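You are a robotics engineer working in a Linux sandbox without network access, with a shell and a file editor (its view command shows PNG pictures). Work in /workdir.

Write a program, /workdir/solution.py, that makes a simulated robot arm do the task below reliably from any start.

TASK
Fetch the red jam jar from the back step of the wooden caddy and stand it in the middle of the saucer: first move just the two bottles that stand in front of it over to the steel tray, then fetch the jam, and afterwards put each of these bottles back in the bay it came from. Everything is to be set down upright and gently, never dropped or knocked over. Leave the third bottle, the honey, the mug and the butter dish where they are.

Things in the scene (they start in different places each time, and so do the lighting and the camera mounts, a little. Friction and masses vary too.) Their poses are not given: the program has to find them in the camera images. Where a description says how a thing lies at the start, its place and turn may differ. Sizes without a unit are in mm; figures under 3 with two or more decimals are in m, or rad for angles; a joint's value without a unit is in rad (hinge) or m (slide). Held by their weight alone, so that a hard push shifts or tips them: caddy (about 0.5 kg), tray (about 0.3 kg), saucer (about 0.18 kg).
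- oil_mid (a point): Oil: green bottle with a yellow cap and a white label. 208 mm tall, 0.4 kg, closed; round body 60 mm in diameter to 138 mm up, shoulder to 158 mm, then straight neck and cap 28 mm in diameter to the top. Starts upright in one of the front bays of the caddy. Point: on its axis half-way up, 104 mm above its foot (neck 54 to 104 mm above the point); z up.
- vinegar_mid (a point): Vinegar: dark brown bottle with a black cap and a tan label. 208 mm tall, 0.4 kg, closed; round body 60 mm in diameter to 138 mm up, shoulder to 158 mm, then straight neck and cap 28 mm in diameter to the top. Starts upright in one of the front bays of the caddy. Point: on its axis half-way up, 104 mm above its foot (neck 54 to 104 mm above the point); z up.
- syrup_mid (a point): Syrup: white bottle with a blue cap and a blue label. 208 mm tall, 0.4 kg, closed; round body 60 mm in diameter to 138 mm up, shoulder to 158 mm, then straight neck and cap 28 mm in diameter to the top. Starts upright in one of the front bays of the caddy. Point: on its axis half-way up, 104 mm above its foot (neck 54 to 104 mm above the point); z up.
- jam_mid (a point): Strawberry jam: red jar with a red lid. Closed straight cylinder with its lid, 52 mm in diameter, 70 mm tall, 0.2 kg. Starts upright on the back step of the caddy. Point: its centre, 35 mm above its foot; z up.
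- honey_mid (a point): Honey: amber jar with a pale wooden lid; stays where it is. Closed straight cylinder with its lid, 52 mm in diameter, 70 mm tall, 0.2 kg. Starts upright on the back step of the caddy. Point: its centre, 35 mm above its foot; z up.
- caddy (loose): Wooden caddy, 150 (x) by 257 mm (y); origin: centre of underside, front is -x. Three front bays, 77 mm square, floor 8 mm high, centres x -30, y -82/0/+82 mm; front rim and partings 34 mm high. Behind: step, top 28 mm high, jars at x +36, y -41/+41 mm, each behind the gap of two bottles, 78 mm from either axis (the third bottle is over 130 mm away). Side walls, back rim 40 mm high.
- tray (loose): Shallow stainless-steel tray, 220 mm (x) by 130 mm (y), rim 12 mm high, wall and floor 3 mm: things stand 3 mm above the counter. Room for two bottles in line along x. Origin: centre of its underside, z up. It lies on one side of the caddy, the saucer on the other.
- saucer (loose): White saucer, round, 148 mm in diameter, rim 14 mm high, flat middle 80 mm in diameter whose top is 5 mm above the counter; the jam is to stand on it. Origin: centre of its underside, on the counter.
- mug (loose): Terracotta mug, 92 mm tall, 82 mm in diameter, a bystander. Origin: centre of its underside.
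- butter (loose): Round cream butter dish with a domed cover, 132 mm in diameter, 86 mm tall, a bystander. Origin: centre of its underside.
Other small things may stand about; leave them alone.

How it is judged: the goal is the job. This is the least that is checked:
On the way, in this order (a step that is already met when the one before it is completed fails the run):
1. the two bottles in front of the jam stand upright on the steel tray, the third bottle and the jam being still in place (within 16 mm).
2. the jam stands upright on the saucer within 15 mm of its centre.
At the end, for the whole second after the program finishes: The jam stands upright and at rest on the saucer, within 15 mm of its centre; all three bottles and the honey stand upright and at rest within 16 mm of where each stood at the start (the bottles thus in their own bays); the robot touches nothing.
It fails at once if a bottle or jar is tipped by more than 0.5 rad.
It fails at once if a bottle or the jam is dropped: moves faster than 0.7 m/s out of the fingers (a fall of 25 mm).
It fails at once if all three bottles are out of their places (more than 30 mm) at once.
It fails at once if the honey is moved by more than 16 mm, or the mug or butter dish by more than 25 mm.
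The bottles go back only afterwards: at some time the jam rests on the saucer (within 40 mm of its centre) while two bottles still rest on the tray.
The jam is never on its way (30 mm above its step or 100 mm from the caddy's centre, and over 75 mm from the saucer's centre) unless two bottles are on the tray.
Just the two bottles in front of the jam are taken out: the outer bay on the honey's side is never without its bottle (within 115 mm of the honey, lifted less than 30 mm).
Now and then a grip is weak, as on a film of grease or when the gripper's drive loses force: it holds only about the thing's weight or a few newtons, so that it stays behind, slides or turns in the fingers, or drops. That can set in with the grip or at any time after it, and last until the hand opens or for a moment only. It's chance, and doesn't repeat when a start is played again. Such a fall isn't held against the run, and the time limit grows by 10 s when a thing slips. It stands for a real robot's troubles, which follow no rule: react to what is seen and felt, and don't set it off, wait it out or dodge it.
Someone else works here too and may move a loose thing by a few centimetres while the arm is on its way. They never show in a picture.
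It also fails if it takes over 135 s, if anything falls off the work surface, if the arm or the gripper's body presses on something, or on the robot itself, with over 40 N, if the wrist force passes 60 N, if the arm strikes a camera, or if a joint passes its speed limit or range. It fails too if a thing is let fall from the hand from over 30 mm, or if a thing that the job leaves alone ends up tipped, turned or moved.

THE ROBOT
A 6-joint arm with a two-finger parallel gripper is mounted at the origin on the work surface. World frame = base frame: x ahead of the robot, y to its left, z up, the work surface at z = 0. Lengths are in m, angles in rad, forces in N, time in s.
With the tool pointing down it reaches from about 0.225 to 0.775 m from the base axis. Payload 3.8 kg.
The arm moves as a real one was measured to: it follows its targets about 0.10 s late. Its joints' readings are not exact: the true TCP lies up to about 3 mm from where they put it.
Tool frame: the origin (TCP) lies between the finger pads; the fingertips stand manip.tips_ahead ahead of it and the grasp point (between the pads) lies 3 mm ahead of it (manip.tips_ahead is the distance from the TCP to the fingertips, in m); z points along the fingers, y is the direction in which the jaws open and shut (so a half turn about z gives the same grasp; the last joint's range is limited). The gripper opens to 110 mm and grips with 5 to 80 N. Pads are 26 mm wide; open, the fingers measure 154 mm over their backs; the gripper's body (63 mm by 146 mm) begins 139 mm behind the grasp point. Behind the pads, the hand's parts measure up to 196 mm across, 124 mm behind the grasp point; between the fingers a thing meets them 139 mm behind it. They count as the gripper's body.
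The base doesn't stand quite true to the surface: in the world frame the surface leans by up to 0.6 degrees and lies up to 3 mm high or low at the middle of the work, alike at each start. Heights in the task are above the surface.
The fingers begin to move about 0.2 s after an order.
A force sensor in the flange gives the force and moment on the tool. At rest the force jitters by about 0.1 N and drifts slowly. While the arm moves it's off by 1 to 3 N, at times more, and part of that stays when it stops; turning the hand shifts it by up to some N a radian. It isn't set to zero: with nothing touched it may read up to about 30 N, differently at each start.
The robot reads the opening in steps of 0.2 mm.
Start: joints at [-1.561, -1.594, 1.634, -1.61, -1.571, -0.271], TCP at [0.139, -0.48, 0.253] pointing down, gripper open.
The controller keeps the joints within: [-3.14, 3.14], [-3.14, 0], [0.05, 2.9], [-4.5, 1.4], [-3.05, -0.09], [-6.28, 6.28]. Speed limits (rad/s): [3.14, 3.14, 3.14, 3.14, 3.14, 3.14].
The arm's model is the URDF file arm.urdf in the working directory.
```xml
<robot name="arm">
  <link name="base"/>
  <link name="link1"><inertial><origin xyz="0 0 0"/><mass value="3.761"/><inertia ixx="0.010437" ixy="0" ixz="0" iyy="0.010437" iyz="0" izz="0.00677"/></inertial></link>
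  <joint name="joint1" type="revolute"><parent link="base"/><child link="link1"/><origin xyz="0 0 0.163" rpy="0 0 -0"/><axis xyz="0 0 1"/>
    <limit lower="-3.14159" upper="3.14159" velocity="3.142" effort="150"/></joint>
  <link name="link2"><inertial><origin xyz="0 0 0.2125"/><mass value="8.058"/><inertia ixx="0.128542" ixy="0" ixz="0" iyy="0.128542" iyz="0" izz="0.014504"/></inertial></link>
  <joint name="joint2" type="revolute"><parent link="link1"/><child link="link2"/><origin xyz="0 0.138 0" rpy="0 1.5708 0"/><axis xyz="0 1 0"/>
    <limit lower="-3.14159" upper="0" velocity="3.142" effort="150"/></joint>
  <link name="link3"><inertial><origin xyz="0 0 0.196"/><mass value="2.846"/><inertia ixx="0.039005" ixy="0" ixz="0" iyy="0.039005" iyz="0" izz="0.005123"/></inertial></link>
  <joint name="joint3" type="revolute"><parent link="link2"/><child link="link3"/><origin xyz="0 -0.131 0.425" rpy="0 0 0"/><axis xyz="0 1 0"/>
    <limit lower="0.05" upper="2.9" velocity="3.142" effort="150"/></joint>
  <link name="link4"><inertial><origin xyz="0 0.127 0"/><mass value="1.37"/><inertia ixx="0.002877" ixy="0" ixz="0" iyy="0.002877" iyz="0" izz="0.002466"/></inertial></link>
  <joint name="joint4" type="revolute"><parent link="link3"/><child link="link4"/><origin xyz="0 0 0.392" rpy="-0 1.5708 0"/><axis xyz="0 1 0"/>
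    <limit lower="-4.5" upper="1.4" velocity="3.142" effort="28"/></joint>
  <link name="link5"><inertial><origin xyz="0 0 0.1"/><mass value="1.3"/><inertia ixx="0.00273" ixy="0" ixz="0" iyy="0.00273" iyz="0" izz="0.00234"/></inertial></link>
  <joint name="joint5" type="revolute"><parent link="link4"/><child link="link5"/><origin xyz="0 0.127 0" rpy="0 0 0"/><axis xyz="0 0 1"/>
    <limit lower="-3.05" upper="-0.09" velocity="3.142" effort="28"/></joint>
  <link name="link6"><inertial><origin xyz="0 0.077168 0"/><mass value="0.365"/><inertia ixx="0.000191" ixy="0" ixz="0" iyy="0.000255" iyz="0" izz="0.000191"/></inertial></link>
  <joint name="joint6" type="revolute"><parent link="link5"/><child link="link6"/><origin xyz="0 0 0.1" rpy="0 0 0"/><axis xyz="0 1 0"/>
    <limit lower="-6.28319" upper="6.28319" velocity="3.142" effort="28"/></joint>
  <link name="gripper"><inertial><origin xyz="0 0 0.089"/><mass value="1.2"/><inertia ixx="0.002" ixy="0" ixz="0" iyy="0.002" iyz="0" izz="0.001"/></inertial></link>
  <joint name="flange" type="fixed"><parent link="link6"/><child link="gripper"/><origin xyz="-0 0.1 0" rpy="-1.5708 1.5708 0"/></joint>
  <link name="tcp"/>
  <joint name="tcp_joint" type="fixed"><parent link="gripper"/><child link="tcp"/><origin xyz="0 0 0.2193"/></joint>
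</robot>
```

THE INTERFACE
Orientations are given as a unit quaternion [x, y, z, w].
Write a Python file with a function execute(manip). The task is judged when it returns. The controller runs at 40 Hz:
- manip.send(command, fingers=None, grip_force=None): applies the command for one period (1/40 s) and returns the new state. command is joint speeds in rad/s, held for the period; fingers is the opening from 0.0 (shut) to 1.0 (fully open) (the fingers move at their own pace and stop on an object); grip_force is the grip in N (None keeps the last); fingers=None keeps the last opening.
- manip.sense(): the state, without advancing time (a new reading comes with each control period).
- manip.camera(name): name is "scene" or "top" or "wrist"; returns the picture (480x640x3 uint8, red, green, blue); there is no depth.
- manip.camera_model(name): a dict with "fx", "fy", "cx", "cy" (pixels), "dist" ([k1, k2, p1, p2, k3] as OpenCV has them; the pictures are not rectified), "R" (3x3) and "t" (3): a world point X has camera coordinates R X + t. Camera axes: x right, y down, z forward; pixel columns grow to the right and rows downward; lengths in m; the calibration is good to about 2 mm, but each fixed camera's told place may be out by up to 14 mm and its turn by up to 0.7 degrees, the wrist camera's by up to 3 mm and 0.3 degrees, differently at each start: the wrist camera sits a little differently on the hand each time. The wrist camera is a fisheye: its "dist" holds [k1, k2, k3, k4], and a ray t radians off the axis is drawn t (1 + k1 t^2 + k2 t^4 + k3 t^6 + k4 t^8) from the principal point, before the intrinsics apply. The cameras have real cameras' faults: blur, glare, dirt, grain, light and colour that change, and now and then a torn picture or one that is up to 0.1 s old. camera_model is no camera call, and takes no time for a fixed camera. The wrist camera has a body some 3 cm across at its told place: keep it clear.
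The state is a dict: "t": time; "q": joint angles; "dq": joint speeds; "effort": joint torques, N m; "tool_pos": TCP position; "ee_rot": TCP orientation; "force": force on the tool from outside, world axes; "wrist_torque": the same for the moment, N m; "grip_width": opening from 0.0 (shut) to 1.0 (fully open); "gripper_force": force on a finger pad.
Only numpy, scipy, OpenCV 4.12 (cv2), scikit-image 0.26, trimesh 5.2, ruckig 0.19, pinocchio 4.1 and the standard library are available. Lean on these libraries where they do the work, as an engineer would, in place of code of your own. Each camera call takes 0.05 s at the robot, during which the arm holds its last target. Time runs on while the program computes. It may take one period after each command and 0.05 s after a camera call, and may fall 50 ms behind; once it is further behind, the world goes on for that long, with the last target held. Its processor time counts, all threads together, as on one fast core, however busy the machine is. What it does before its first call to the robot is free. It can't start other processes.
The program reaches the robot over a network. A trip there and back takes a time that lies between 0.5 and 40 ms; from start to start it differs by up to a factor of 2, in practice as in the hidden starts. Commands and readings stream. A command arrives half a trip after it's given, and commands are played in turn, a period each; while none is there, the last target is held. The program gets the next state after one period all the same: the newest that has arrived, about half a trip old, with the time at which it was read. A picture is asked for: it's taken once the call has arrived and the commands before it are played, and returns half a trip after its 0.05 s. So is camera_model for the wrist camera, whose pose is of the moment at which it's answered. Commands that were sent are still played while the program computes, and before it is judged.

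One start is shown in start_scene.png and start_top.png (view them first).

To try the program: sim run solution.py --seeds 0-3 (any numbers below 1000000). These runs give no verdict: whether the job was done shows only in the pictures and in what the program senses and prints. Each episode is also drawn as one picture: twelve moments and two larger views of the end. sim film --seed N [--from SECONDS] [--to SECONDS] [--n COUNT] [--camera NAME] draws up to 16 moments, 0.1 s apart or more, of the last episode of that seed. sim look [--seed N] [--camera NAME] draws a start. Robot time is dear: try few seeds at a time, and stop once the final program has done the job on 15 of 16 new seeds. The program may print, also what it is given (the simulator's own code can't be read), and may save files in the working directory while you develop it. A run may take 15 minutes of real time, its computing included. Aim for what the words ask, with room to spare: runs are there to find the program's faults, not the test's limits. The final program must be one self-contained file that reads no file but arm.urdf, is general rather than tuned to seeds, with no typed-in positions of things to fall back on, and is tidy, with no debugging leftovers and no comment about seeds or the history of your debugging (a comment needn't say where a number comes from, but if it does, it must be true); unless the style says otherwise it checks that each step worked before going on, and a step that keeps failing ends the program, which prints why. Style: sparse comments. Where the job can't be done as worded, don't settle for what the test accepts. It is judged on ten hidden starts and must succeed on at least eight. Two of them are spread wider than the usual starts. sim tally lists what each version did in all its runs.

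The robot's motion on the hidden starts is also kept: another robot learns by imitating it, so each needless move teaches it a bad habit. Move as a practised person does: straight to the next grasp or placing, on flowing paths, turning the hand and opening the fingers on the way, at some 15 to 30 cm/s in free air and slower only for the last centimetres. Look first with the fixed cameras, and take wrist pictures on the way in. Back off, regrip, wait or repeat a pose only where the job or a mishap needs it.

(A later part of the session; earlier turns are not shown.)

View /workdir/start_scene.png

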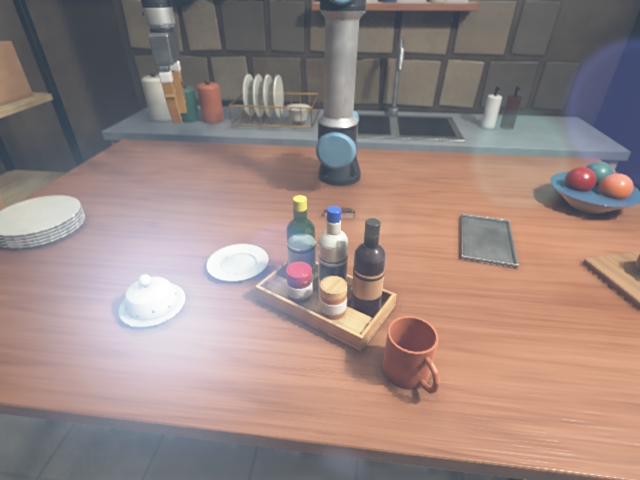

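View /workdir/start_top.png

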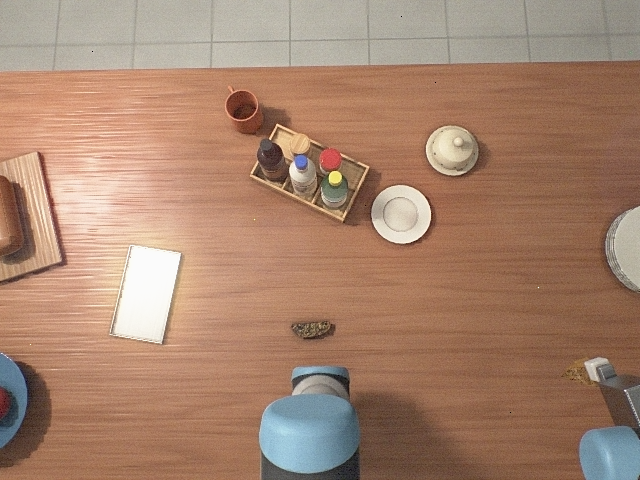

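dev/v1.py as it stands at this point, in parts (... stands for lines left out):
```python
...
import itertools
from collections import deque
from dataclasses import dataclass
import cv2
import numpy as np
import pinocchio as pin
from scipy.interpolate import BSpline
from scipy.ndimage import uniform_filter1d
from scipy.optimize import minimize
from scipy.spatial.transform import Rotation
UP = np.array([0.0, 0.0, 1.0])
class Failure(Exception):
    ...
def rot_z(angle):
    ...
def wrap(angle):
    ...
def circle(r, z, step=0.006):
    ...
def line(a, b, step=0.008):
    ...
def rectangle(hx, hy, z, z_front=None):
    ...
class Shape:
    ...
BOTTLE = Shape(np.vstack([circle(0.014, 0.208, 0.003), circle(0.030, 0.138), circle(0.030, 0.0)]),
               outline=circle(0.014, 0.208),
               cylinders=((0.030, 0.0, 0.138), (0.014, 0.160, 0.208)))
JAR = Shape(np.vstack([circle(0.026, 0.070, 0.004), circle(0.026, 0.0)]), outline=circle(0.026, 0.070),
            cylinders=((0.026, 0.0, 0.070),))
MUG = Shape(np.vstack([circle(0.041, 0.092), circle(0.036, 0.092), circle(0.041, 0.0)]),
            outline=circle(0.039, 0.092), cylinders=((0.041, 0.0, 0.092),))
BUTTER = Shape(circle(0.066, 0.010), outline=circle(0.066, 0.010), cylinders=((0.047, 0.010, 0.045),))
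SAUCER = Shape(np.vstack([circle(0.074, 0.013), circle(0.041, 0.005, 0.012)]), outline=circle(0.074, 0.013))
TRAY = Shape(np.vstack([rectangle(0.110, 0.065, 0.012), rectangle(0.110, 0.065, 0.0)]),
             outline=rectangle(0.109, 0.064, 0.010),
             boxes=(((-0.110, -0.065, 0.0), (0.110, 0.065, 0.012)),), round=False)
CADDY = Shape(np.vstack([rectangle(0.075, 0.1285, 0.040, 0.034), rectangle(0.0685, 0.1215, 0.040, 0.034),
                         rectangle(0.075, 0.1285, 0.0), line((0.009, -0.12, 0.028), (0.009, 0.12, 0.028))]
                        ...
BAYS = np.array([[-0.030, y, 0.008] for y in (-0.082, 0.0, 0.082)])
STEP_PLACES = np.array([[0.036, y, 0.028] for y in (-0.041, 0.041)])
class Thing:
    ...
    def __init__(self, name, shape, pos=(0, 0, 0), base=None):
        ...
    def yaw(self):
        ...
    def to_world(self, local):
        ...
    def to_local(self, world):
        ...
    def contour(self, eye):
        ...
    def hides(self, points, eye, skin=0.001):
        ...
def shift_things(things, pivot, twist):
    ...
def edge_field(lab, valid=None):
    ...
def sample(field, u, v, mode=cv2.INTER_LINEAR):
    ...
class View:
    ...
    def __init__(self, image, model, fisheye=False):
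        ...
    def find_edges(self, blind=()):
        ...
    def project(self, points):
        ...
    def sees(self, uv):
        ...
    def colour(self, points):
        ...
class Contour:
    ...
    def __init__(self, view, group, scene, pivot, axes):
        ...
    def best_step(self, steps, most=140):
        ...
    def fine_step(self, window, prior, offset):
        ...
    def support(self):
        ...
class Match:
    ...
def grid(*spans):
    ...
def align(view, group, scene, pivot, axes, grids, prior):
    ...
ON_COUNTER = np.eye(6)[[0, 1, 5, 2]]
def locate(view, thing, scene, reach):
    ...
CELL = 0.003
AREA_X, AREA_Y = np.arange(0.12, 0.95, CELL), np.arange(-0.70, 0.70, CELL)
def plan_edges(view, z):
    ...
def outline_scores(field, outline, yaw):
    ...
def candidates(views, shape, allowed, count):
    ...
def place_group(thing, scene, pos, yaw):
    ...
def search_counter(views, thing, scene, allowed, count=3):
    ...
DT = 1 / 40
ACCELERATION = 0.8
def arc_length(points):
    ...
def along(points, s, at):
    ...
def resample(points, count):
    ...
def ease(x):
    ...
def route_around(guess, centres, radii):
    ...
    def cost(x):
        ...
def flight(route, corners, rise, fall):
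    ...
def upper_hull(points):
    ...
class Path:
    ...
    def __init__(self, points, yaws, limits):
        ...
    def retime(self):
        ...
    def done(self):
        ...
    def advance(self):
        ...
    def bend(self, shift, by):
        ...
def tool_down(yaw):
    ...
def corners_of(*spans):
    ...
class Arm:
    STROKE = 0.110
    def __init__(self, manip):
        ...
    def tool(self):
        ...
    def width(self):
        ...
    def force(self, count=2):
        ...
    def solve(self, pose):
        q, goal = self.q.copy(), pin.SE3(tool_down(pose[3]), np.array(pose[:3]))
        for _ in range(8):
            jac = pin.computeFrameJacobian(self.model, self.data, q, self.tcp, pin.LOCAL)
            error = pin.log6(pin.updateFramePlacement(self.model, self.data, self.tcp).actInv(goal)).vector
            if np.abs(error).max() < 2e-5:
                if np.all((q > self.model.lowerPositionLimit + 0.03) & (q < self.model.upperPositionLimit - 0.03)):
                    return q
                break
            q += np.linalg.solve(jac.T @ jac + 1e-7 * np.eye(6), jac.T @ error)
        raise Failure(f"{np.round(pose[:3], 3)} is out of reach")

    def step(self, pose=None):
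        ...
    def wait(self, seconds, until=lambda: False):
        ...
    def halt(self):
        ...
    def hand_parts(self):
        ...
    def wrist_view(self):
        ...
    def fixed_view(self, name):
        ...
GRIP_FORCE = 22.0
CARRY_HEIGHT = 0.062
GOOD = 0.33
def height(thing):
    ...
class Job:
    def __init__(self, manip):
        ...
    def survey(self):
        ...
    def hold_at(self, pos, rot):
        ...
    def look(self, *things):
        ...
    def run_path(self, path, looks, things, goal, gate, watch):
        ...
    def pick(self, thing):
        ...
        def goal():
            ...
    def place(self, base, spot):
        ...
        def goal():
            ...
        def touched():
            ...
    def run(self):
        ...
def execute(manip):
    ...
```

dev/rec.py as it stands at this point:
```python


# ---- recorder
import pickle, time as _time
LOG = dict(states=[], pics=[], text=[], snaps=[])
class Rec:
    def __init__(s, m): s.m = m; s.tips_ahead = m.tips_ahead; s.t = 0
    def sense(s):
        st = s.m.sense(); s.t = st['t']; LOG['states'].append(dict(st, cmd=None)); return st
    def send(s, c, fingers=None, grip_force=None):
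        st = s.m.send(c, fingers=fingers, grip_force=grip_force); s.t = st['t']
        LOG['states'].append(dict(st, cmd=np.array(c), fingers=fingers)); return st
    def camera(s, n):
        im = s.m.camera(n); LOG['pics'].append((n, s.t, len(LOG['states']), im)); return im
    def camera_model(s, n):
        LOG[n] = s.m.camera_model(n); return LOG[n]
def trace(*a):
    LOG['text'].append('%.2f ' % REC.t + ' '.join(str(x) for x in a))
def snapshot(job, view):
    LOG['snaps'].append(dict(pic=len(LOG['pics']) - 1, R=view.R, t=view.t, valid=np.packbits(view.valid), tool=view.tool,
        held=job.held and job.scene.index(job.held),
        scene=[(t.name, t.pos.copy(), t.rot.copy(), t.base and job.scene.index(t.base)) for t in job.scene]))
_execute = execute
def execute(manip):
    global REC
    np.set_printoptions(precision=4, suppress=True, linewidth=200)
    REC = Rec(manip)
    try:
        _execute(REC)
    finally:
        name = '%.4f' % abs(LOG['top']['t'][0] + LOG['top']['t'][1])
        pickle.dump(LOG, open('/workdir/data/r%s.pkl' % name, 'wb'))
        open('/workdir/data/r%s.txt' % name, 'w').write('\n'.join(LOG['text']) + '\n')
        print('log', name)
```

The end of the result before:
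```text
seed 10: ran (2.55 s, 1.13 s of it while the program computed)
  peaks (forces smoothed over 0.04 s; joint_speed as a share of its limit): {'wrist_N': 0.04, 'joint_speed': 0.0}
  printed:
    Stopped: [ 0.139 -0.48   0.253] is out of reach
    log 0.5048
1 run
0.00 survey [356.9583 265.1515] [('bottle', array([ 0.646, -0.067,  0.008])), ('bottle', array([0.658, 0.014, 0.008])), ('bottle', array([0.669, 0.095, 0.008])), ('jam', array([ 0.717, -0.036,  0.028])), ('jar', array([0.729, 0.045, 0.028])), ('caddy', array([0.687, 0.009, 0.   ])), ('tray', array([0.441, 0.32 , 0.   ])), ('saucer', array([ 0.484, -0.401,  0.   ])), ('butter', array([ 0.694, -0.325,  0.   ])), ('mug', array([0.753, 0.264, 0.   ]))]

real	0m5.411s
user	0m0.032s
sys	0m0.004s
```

```bash
cd /workdir; python - <<'E'
s=open('dev/v1.py').read()
s=s.replace("            error = pin.log6(pin.updateFramePlacement(self.model, self.data, self.tcp).actInv(goal)).vector","            pin.framesForwardKinematics(self.model, self.data, q)\n            error = pin.log6(self.data.oMf[self.tcp].actInv(goal)).vector")
open('dev/v1.py','w').write(s)
E
cat dev/v1.py dev/rec.py > dev/run.py; time sim run dev/run.py --seeds 10; cat data/r*.txt
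```

```text
seed 10: ran (36.53 s, 1.93 s of it while the program computed)
  peaks (forces smoothed over 0.04 s; joint_speed as a share of its limit): {'wrist_N': 12.25, 'joint_speed': 0.38}
  printed:
    log 0.5048
seed 10 drawn, picture: /workdir/pics/film_24_10.png
1 run
0.00 survey [356.9583 265.1515] [('bottle', array([ 0.646, -0.067,  0.008])), ('bottle', array([0.658, 0.014, 0.008])), ('bottle', array([0.669, 0.095, 0.008])), ('jam', array([ 0.717, -0.036,  0.028])), ('jar', array([0.729, 0.045, 0.028])), ('caddy', array([0.687, 0.009, 0.   ])), ('tray', array([0.441, 0.32 , 0.   ])), ('saucer', array([ 0.484, -0.401,  0.   ])), ('butter', array([ 0.694, -0.325,  0.   ])), ('mug', array([0.753, 0.264, 0.   ]))]
4.14 look caddy [0.6901 0.0061 0.    ] -0.162 [ 0.0028 -0.0033  0.    ] Match(score=0.6625735759735107, in_sight=0.9683375954627991, sigma=array([0.0005, 0.0004, 0.0051, 0.0017])) -0.002704597839851292
4.14 look bottle [0.6596 0.0117 0.008 ] -0.162 [-0.0009  0.0007  0.    ] Match(score=0.7459599375724792, in_sight=1.0, sigma=array([0.0013, 0.0008, 0.0001, 0.0036])) 0.00022451999180981078
4.66 look caddy [0.6835 0.0001 0.    ] -0.16 [-0.0066 -0.006   0.    ] Match(score=0.7329762578010559, in_sight=0.7782828211784363, sigma=array([0.0004, 0.0005, 0.006 , 0.002 ])) -0.007689135409264975
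4.66 look bottle [0.6544 0.01   0.008 ] -0.16 [0.0014 0.0043 0.    ] Match(score=0.7007532715797424, in_sight=1.0, sigma=array([0.0008, 0.0014, 0.0001, 0.0036])) -0.0008181676704152319
5.76 gripped 0.025462262443438913 [-0.    -0.     0.184]
6.14 held [ 0.0106  0.0033 -0.0022] [-0.058  0.    -0.998] Match(score=0.7021992206573486, in_sight=0.3900497257709503, sigma=array([0.0028, 0.0013, 0.0107]))
6.14 look tray [0.4372 0.3163 0.    ] -0.011 [-0.0042 -0.0036  0.    ] Match(score=0.7478941679000854, in_sight=1.0, sigma=array([0.0014, 0.0017, 0.0146, 0.0028])) 4.435369835060114e-05
7.60 held [ 0.0106  0.0032 -0.0019] [-0.058  0.    -0.998] Match(score=0.7657718062400818, in_sight=0.3755583167076111, sigma=array([0.0028, 0.0013, 0.0099]))
7.60 look tray [0.4277 0.3215 0.    ] -0.007 [-0.0095  0.0052  0.    ] Match(score=0.8791161179542542, in_sight=1.0, sigma=array([0.0011, 0.0006, 0.0101, 0.0025])) -0.0017047305772461016
8.26 held [ 0.0104  0.0034 -0.002 ] [-0.056  0.    -0.998] Match(score=0.6855862736701965, in_sight=0.389974981546402, sigma=array([0.0028, 0.0013, 0.0099]))
8.26 look tray [0.4283 0.3162 0.    ] -0.009 [ 0.0005 -0.0053  0.    ] Match(score=0.8466002345085144, in_sight=0.9308328032493591, sigma=array([0.0013, 0.0008, 0.0111, 0.0028])) -0.004523524363942943
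9.06 touch True [ 0.      0.     -0.0024]
11.19 look caddy [ 0.6865 -0.0165  0.    ] -0.163 [ 0.003  -0.0166  0.    ] Match(score=0.7259801626205444, in_sight=0.692500650882721, sigma=array([0.0007, 0.0006, 0.0069, 0.0024])) -0.003892679569830987
11.19 look bottle [ 0.6291 -0.0813  0.008 ] -0.163 [-0.0145  0.0113  0.    ] Match(score=0.5683717727661133, in_sight=0.16269099712371826, sigma=array([0.0019, 0.0055, 0.0001, 0.004 ])) 2.3170757285665908e-05
11.70 look caddy [ 0.6818 -0.0079  0.    ] -0.164 [-0.0047  0.0086  0.    ] Match(score=0.5952897071838379, in_sight=0.9801983833312988, sigma=array([0.0005, 0.0005, 0.0057, 0.0018])) -0.008738571766823
11.70 look bottle [ 0.6385 -0.0795  0.008 ] -0.164 [ 0.0141 -0.0069  0.    ] Match(score=0.5708581805229187, in_sight=1.0, sigma=array([0.0008, 0.0015, 0.0001, 0.0036])) -0.0006746478433256936
12.80 gripped 0.025462262443438913 [-0.     0.     0.184]
13.18 held [0.0029 0.0025 0.0015] [-0.016 -0.    -1.   ] Match(score=0.690489649772644, in_sight=0.39512330293655396, sigma=array([0.0034, 0.0012, 0.0097]))
13.18 look tray [0.424  0.3199 0.    ] -0.018 [-0.0042  0.0037  0.    ] Match(score=0.5724826455116272, in_sight=0.8770924210548401, sigma=array([0.0027, 0.0025, 0.0204, 0.0028])) 0.00382104553913041
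14.70 held [ 0.005   0.0024 -0.0024] [-0.027 -0.    -1.   ] Match(score=0.6389564871788025, in_sight=0.38653630018234253, sigma=array([0.0035, 0.0012, 0.0106]))
14.70 look tray [0.4247 0.3237 0.    ] 0.019 [0.0006 0.0039 0.    ] Match(score=0.6391104459762573, in_sight=1.0, sigma=array([0.0012, 0.0005, 0.0096, 0.0021])) -0.0004158428154638053
15.33 held [0.0031 0.0025 0.0008] [-0.017 -0.    -1.   ] Match(score=0.6680968999862671, in_sight=0.39504504203796387, sigma=array([0.0034, 0.0012, 0.0102]))
15.33 look tray [0.4278 0.3178 0.    ] -0.026 [ 0.0031 -0.006   0.    ] Match(score=0.6327146887779236, in_sight=0.809283435344696, sigma=array([0.001 , 0.0007, 0.0115, 0.0023])) 0.0011411957538559263
16.16 touch True [-0.     -0.     -0.0026]
18.40 look caddy [ 0.6867 -0.0146  0.    ] -0.165 [ 0.0049 -0.0066  0.    ] Match(score=0.7375073432922363, in_sight=0.8614758253097534, sigma=array([0.0005, 0.0005, 0.0063, 0.002 ])) -0.00901352466803502
18.40 look jam [ 0.7153 -0.0547  0.028 ] -0.165 [-0.0002  0.0062  0.    ] Match(score=0.7097126245498657, in_sight=1.0, sigma=array([0.0011, 0.0018, 0.0001, 0.0038])) -0.0009707357459770305
18.93 look caddy [ 0.6825 -0.0049  0.    ] -0.185 [-0.0042  0.0097  0.    ] Match(score=0.6282264590263367, in_sight=0.8718434572219849, sigma=array([0.0004, 0.0004, 0.0054, 0.0013])) -0.005387089695253434
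18.93 look jam [ 0.7118 -0.044   0.028 ] -0.185 [0.0015 0.0016 0.    ] Match(score=0.7456071376800537, in_sight=1.0, sigma=array([0.001 , 0.0015, 0.0001, 0.0035])) -0.001669962349083745
20.12 gripped 0.04950995475113122 [-0.    -0.     0.046]
20.51 held [0.0029 0.003  0.0326] [-0.064  0.    -0.998] Match(score=0.5350016951560974, in_sight=0.4401741921901703, sigma=array([0.0052, 0.0016, 0.0183]))
20.51 look saucer [ 0.4233 -0.4684  0.    ] -0.0 [-0.0602 -0.0676  0.    ] Match(score=0.25884348154067993, in_sight=0.5511825680732727, sigma=array([0.0084, 0.0086, 0.0001, 0.0037])) 0.00010114808476186975
21.84 held [-0.0008  0.0036  0.0465] [ 0.017  0.    -1.   ] Match(score=0.3981918394565582, in_sight=0.6136592626571655, sigma=array([0.0046, 0.0011, 0.0193]))
21.84 look saucer [ 0.5495 -0.3728  0.    ] 0.0 [0.066 0.028 0.   ] Match(score=0.0, in_sight=0.0, sigma=array([0.02  , 0.02  , 0.0001, 0.004 ])) 0.0
22.45 held [-0.0028  0.0026  0.0251] [ 0.06   0.    -0.998] Match(score=0.5793707370758057, in_sight=0.4300627112388611, sigma=array([0.0035, 0.0013, 0.0164]))
22.45 look saucer [ 0.4769 -0.414   0.    ] -0.0 [-0.0066 -0.0132  0.    ] Match(score=0.8893409967422485, in_sight=0.4999981224536896, sigma=array([0.0009, 0.0007, 0.0001, 0.0033])) -0.001954565800611638
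23.18 touch True [-0.     -0.      0.0008]
26.23 look tray [0.426  0.3254 0.    ] 0.016 [-0.0017  0.0077  0.    ] Match(score=0.66543048620224, in_sight=1.0, sigma=array([0.0007, 0.0005, 0.0093, 0.0021])) -0.0014438024745097784
26.23 look bottle [0.4755 0.3287 0.003 ] 0.043 [-0.0005  0.0025  0.    ] Match(score=0.5681430101394653, in_sight=1.0, sigma=array([0.0009, 0.0012, 0.0001, 0.0037])) -0.0014612513271480057
26.77 look tray [0.4247 0.3175 0.    ] 0.016 [-0.0013 -0.0079  0.    ] Match(score=0.6119886040687561, in_sight=0.8165335059165955, sigma=array([0.0007, 0.0007, 0.0108, 0.0025])) -0.006166279198979882
26.77 look bottle [0.474 0.325 0.003] 0.042 [-0.0002  0.0042  0.    ] Match(score=0.5434746742248535, in_sight=1.0, sigma=array([0.001 , 0.0014, 0.0001, 0.0036])) -0.0009376118669518429
27.87 gripped 0.025462262443438913 [-0.      0.0001  0.184 ]
28.25 held [0.0106 0.0027 0.0439] [-0.058 -0.    -0.998] Match(score=0.36634916067123413, in_sight=0.6120247840881348, sigma=array([0.0041, 0.0013, 0.0124]))
28.25 look caddy [0.7358 0.0643 0.    ] -0.493 [0.0533 0.0692 0.    ] Match(score=0.2158975452184677, in_sight=0.10752061009407043, sigma=array([0.0087, 0.0044, 0.0522, 0.004 ])) -0.00020255203944559856
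28.30 touch True [-0.1637  0.4047  0.0306]
29.08 look tray [0.4217 0.3124 0.    ] -0.02 [-0.003  -0.0051  0.    ] Match(score=0.7483499050140381, in_sight=0.7107874155044556, sigma=array([0.0012, 0.0008, 0.0124, 0.003 ])) 0.0015613468136587915
29.08 look bottle [0.3694 0.3134 0.003 ] -0.011 [-0.0024 -0.      0.    ] Match(score=0.6715059280395508, in_sight=0.5051760077476501, sigma=array([0.0017, 0.0013, 0.0001, 0.0039])) -0.00043343443882984346
29.57 look tray [0.4199 0.3114 0.    ] -0.022 [-0.0018 -0.0011  0.    ] Match(score=0.7308182716369629, in_sight=0.94566810131073, sigma=array([0.0007, 0.0008, 0.0116, 0.0028])) -0.0042363981360487475
29.57 look bottle [0.3677 0.3141 0.003 ] -0.013 [0.0001 0.0016 0.    ] Match(score=0.7210086584091187, in_sight=1.0, sigma=array([0.0008, 0.0014, 0.0001, 0.0036])) -0.0015225759167285468
30.68 gripped 0.025664343891402718 [0.     0.0003 0.1841]
31.06 held [0.0074 0.0027 0.0107] [-0.04  -0.001 -0.999] Match(score=0.7571001648902893, in_sight=0.4210461974143982, sigma=array([0.0029, 0.0012, 0.0099]))
31.06 look caddy [ 0.7049 -0.007   0.    ] -0.146 [ 0.0225 -0.0021  0.    ] Match(score=0.655195951461792, in_sight=0.23245984315872192, sigma=array([0.0147, 0.0102, 0.0457, 0.0029])) -0.005349143832900603
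32.60 held [0.0077 0.0026 0.0107] [-0.042 -0.001 -0.999] Match(score=0.791343092918396, in_sight=0.42114412784576416, sigma=array([0.0029, 0.0012, 0.0104]))
32.60 look caddy [ 0.6799 -0.0143  0.    ] -0.23 [-0.025  -0.0074  0.    ] Match(score=0.4776945412158966, in_sight=0.7327042818069458, sigma=array([0.0009, 0.0006, 0.0038, 0.0015])) -0.003451142196364528
33.16 held [0.0115 0.0026 0.0087] [-0.063 -0.001 -0.998] Match(score=0.7527415752410889, in_sight=0.3969188630580902, sigma=array([0.003 , 0.0012, 0.0104]))
33.16 look caddy [ 0.6858 -0.0064  0.    ] -0.171 [0.0059 0.0079 0.    ] Match(score=0.5661357045173645, in_sight=0.866367757320404, sigma=array([0.0007, 0.0005, 0.0054, 0.002 ])) -0.004217566486705604
34.08 touch True [ 0.0001 -0.      0.001 ]
35.08 look caddy [ 0.6771 -0.0028  0.    ] -0.212 [-0.0087  0.0036  0.    ] Match(score=0.5112016797065735, in_sight=0.8605952262878418, sigma=array([0.0005, 0.0005, 0.0031, 0.0019])) -0.003472319908664845
35.08 look bottle [0.4866 0.3203 0.008 ] -0.026 [ 0.0089 -0.012   0.    ] Match(score=0.4678436815738678, in_sight=1.0, sigma=array([0.0027, 0.0038, 0.0001, 0.0037])) -0.0014342775820748981
35.08 look bottle [ 0.6539 -0.0028  0.008 ] -0.04 [ 0.006  -0.0063  0.    ] Match(score=0.7277775406837463, in_sight=1.0, sigma=array([0.0007, 0.0013, 0.0001, 0.0035])) -0.00010738503574966689
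35.08 look bottle [0.6641 0.0825 0.008 ] -0.212 [-0.0009 -0.0012  0.    ] Match(score=0.8248980641365051, in_sight=1.0, sigma=array([0.0007, 0.0007, 0.0001, 0.0035])) -0.002017798101933986

real	0m44.789s
user	0m0.042s
sys	0m0.008s
```

```bash
cd /workdir; cat > dev/show.py <<'E'
import sys,pickle,importlib
sys.path.insert(0,'/workdir/dev'); sys.path.insert(0,'/workdir')
import os
M=importlib.import_module(os.environ.get('MOD','v1'))
globals().update({k:v for k,v in vars(M).items() if k[0]!='_'})
SH=dict(bottle=BOTTLE,jam=JAR,jar=JAR,honey=JAR,caddy=CADDY,tray=TRAY,saucer=SAUCER,butter=BUTTER,mug=MUG)
def load(n): return pickle.load(open('/workdir/data/r%s.pkl'%n,'rb'))
def restore(L,sn):
    name,t,k,img=L['pics'][sn['pic']]
    v=View(img,dict(L[name],R=sn['R'],t=sn['t']),fisheye=name=='wrist')
    v.valid=np.unpackbits(sn['valid']).reshape(480,640); v.tool=sn['tool']
    sc=[]
    for n,p,r,b in sn['scene']:
        th=Thing(n,SH[n.split()[-1]],p); th.rot=r.copy(); sc.append(th)
    for th,(n,p,r,b) in zip(sc,sn['scene']): th.base=None if b is None else sc[b]
    return v,sc,img,t
def draw(img,view,scene,z=2):
    g=np.clip(img*(130/max(img[100:350,150:500].mean(),1)),0,255).astype(np.uint8)
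    im=cv2.resize(g,None,fx=z,fy=z,interpolation=cv2.INTER_CUBIC)
    cs,_=cv2.findContours(cv2.resize(view.valid,None,fx=z,fy=z,interpolation=0),cv2.RETR_LIST,cv2.CHAIN_APPROX_SIMPLE)
    cv2.drawContours(im,cs,-1,(255,0,255),1)
    for t in scene:
        try: c=Contour(view,[t],scene,t.pos,np.zeros((0,6)))
        except LookupError: continue
        for (u,v),s in zip(c.uv,view.sees(c.uv)):
            if s: cv2.circle(im,(int((u+.5)*z),int((v+.5)*z)),1,(0,255,255),-1)
    return im
if __name__=='__main__':
    L=load(sys.argv[1]); ts=[float(x) for x in sys.argv[2:]]
    T=np.array([L['pics'][s['pic']][1] for s in L['snaps']])
    ims=[]
    for t in ts:
        v,sc,img,tt=restore(L,L['snaps'][np.abs(T+.07-t).argmin()])
        im=draw(img,v,sc)[160:780,320:980].copy(); cv2.putText(im,'%.2f'%tt,(5,25),0,.8,(255,255,255),2); ims.append(im)
    while len(ims)%3: ims.append(ims[0]*0)
    cv2.imwrite('/workdir/dev/z.png',np.vstack([np.hstack(ims[i:i+3]) for i in range(0,len(ims),3)])[...,::-1])
E
python dev/show.py 0.5048 4.66 6.14 15.33 18.93 20.51 22.45 28.25 32.6 33.16
```

View /workdir/dev/z.png

View /workdir/pics/film_24_10.png

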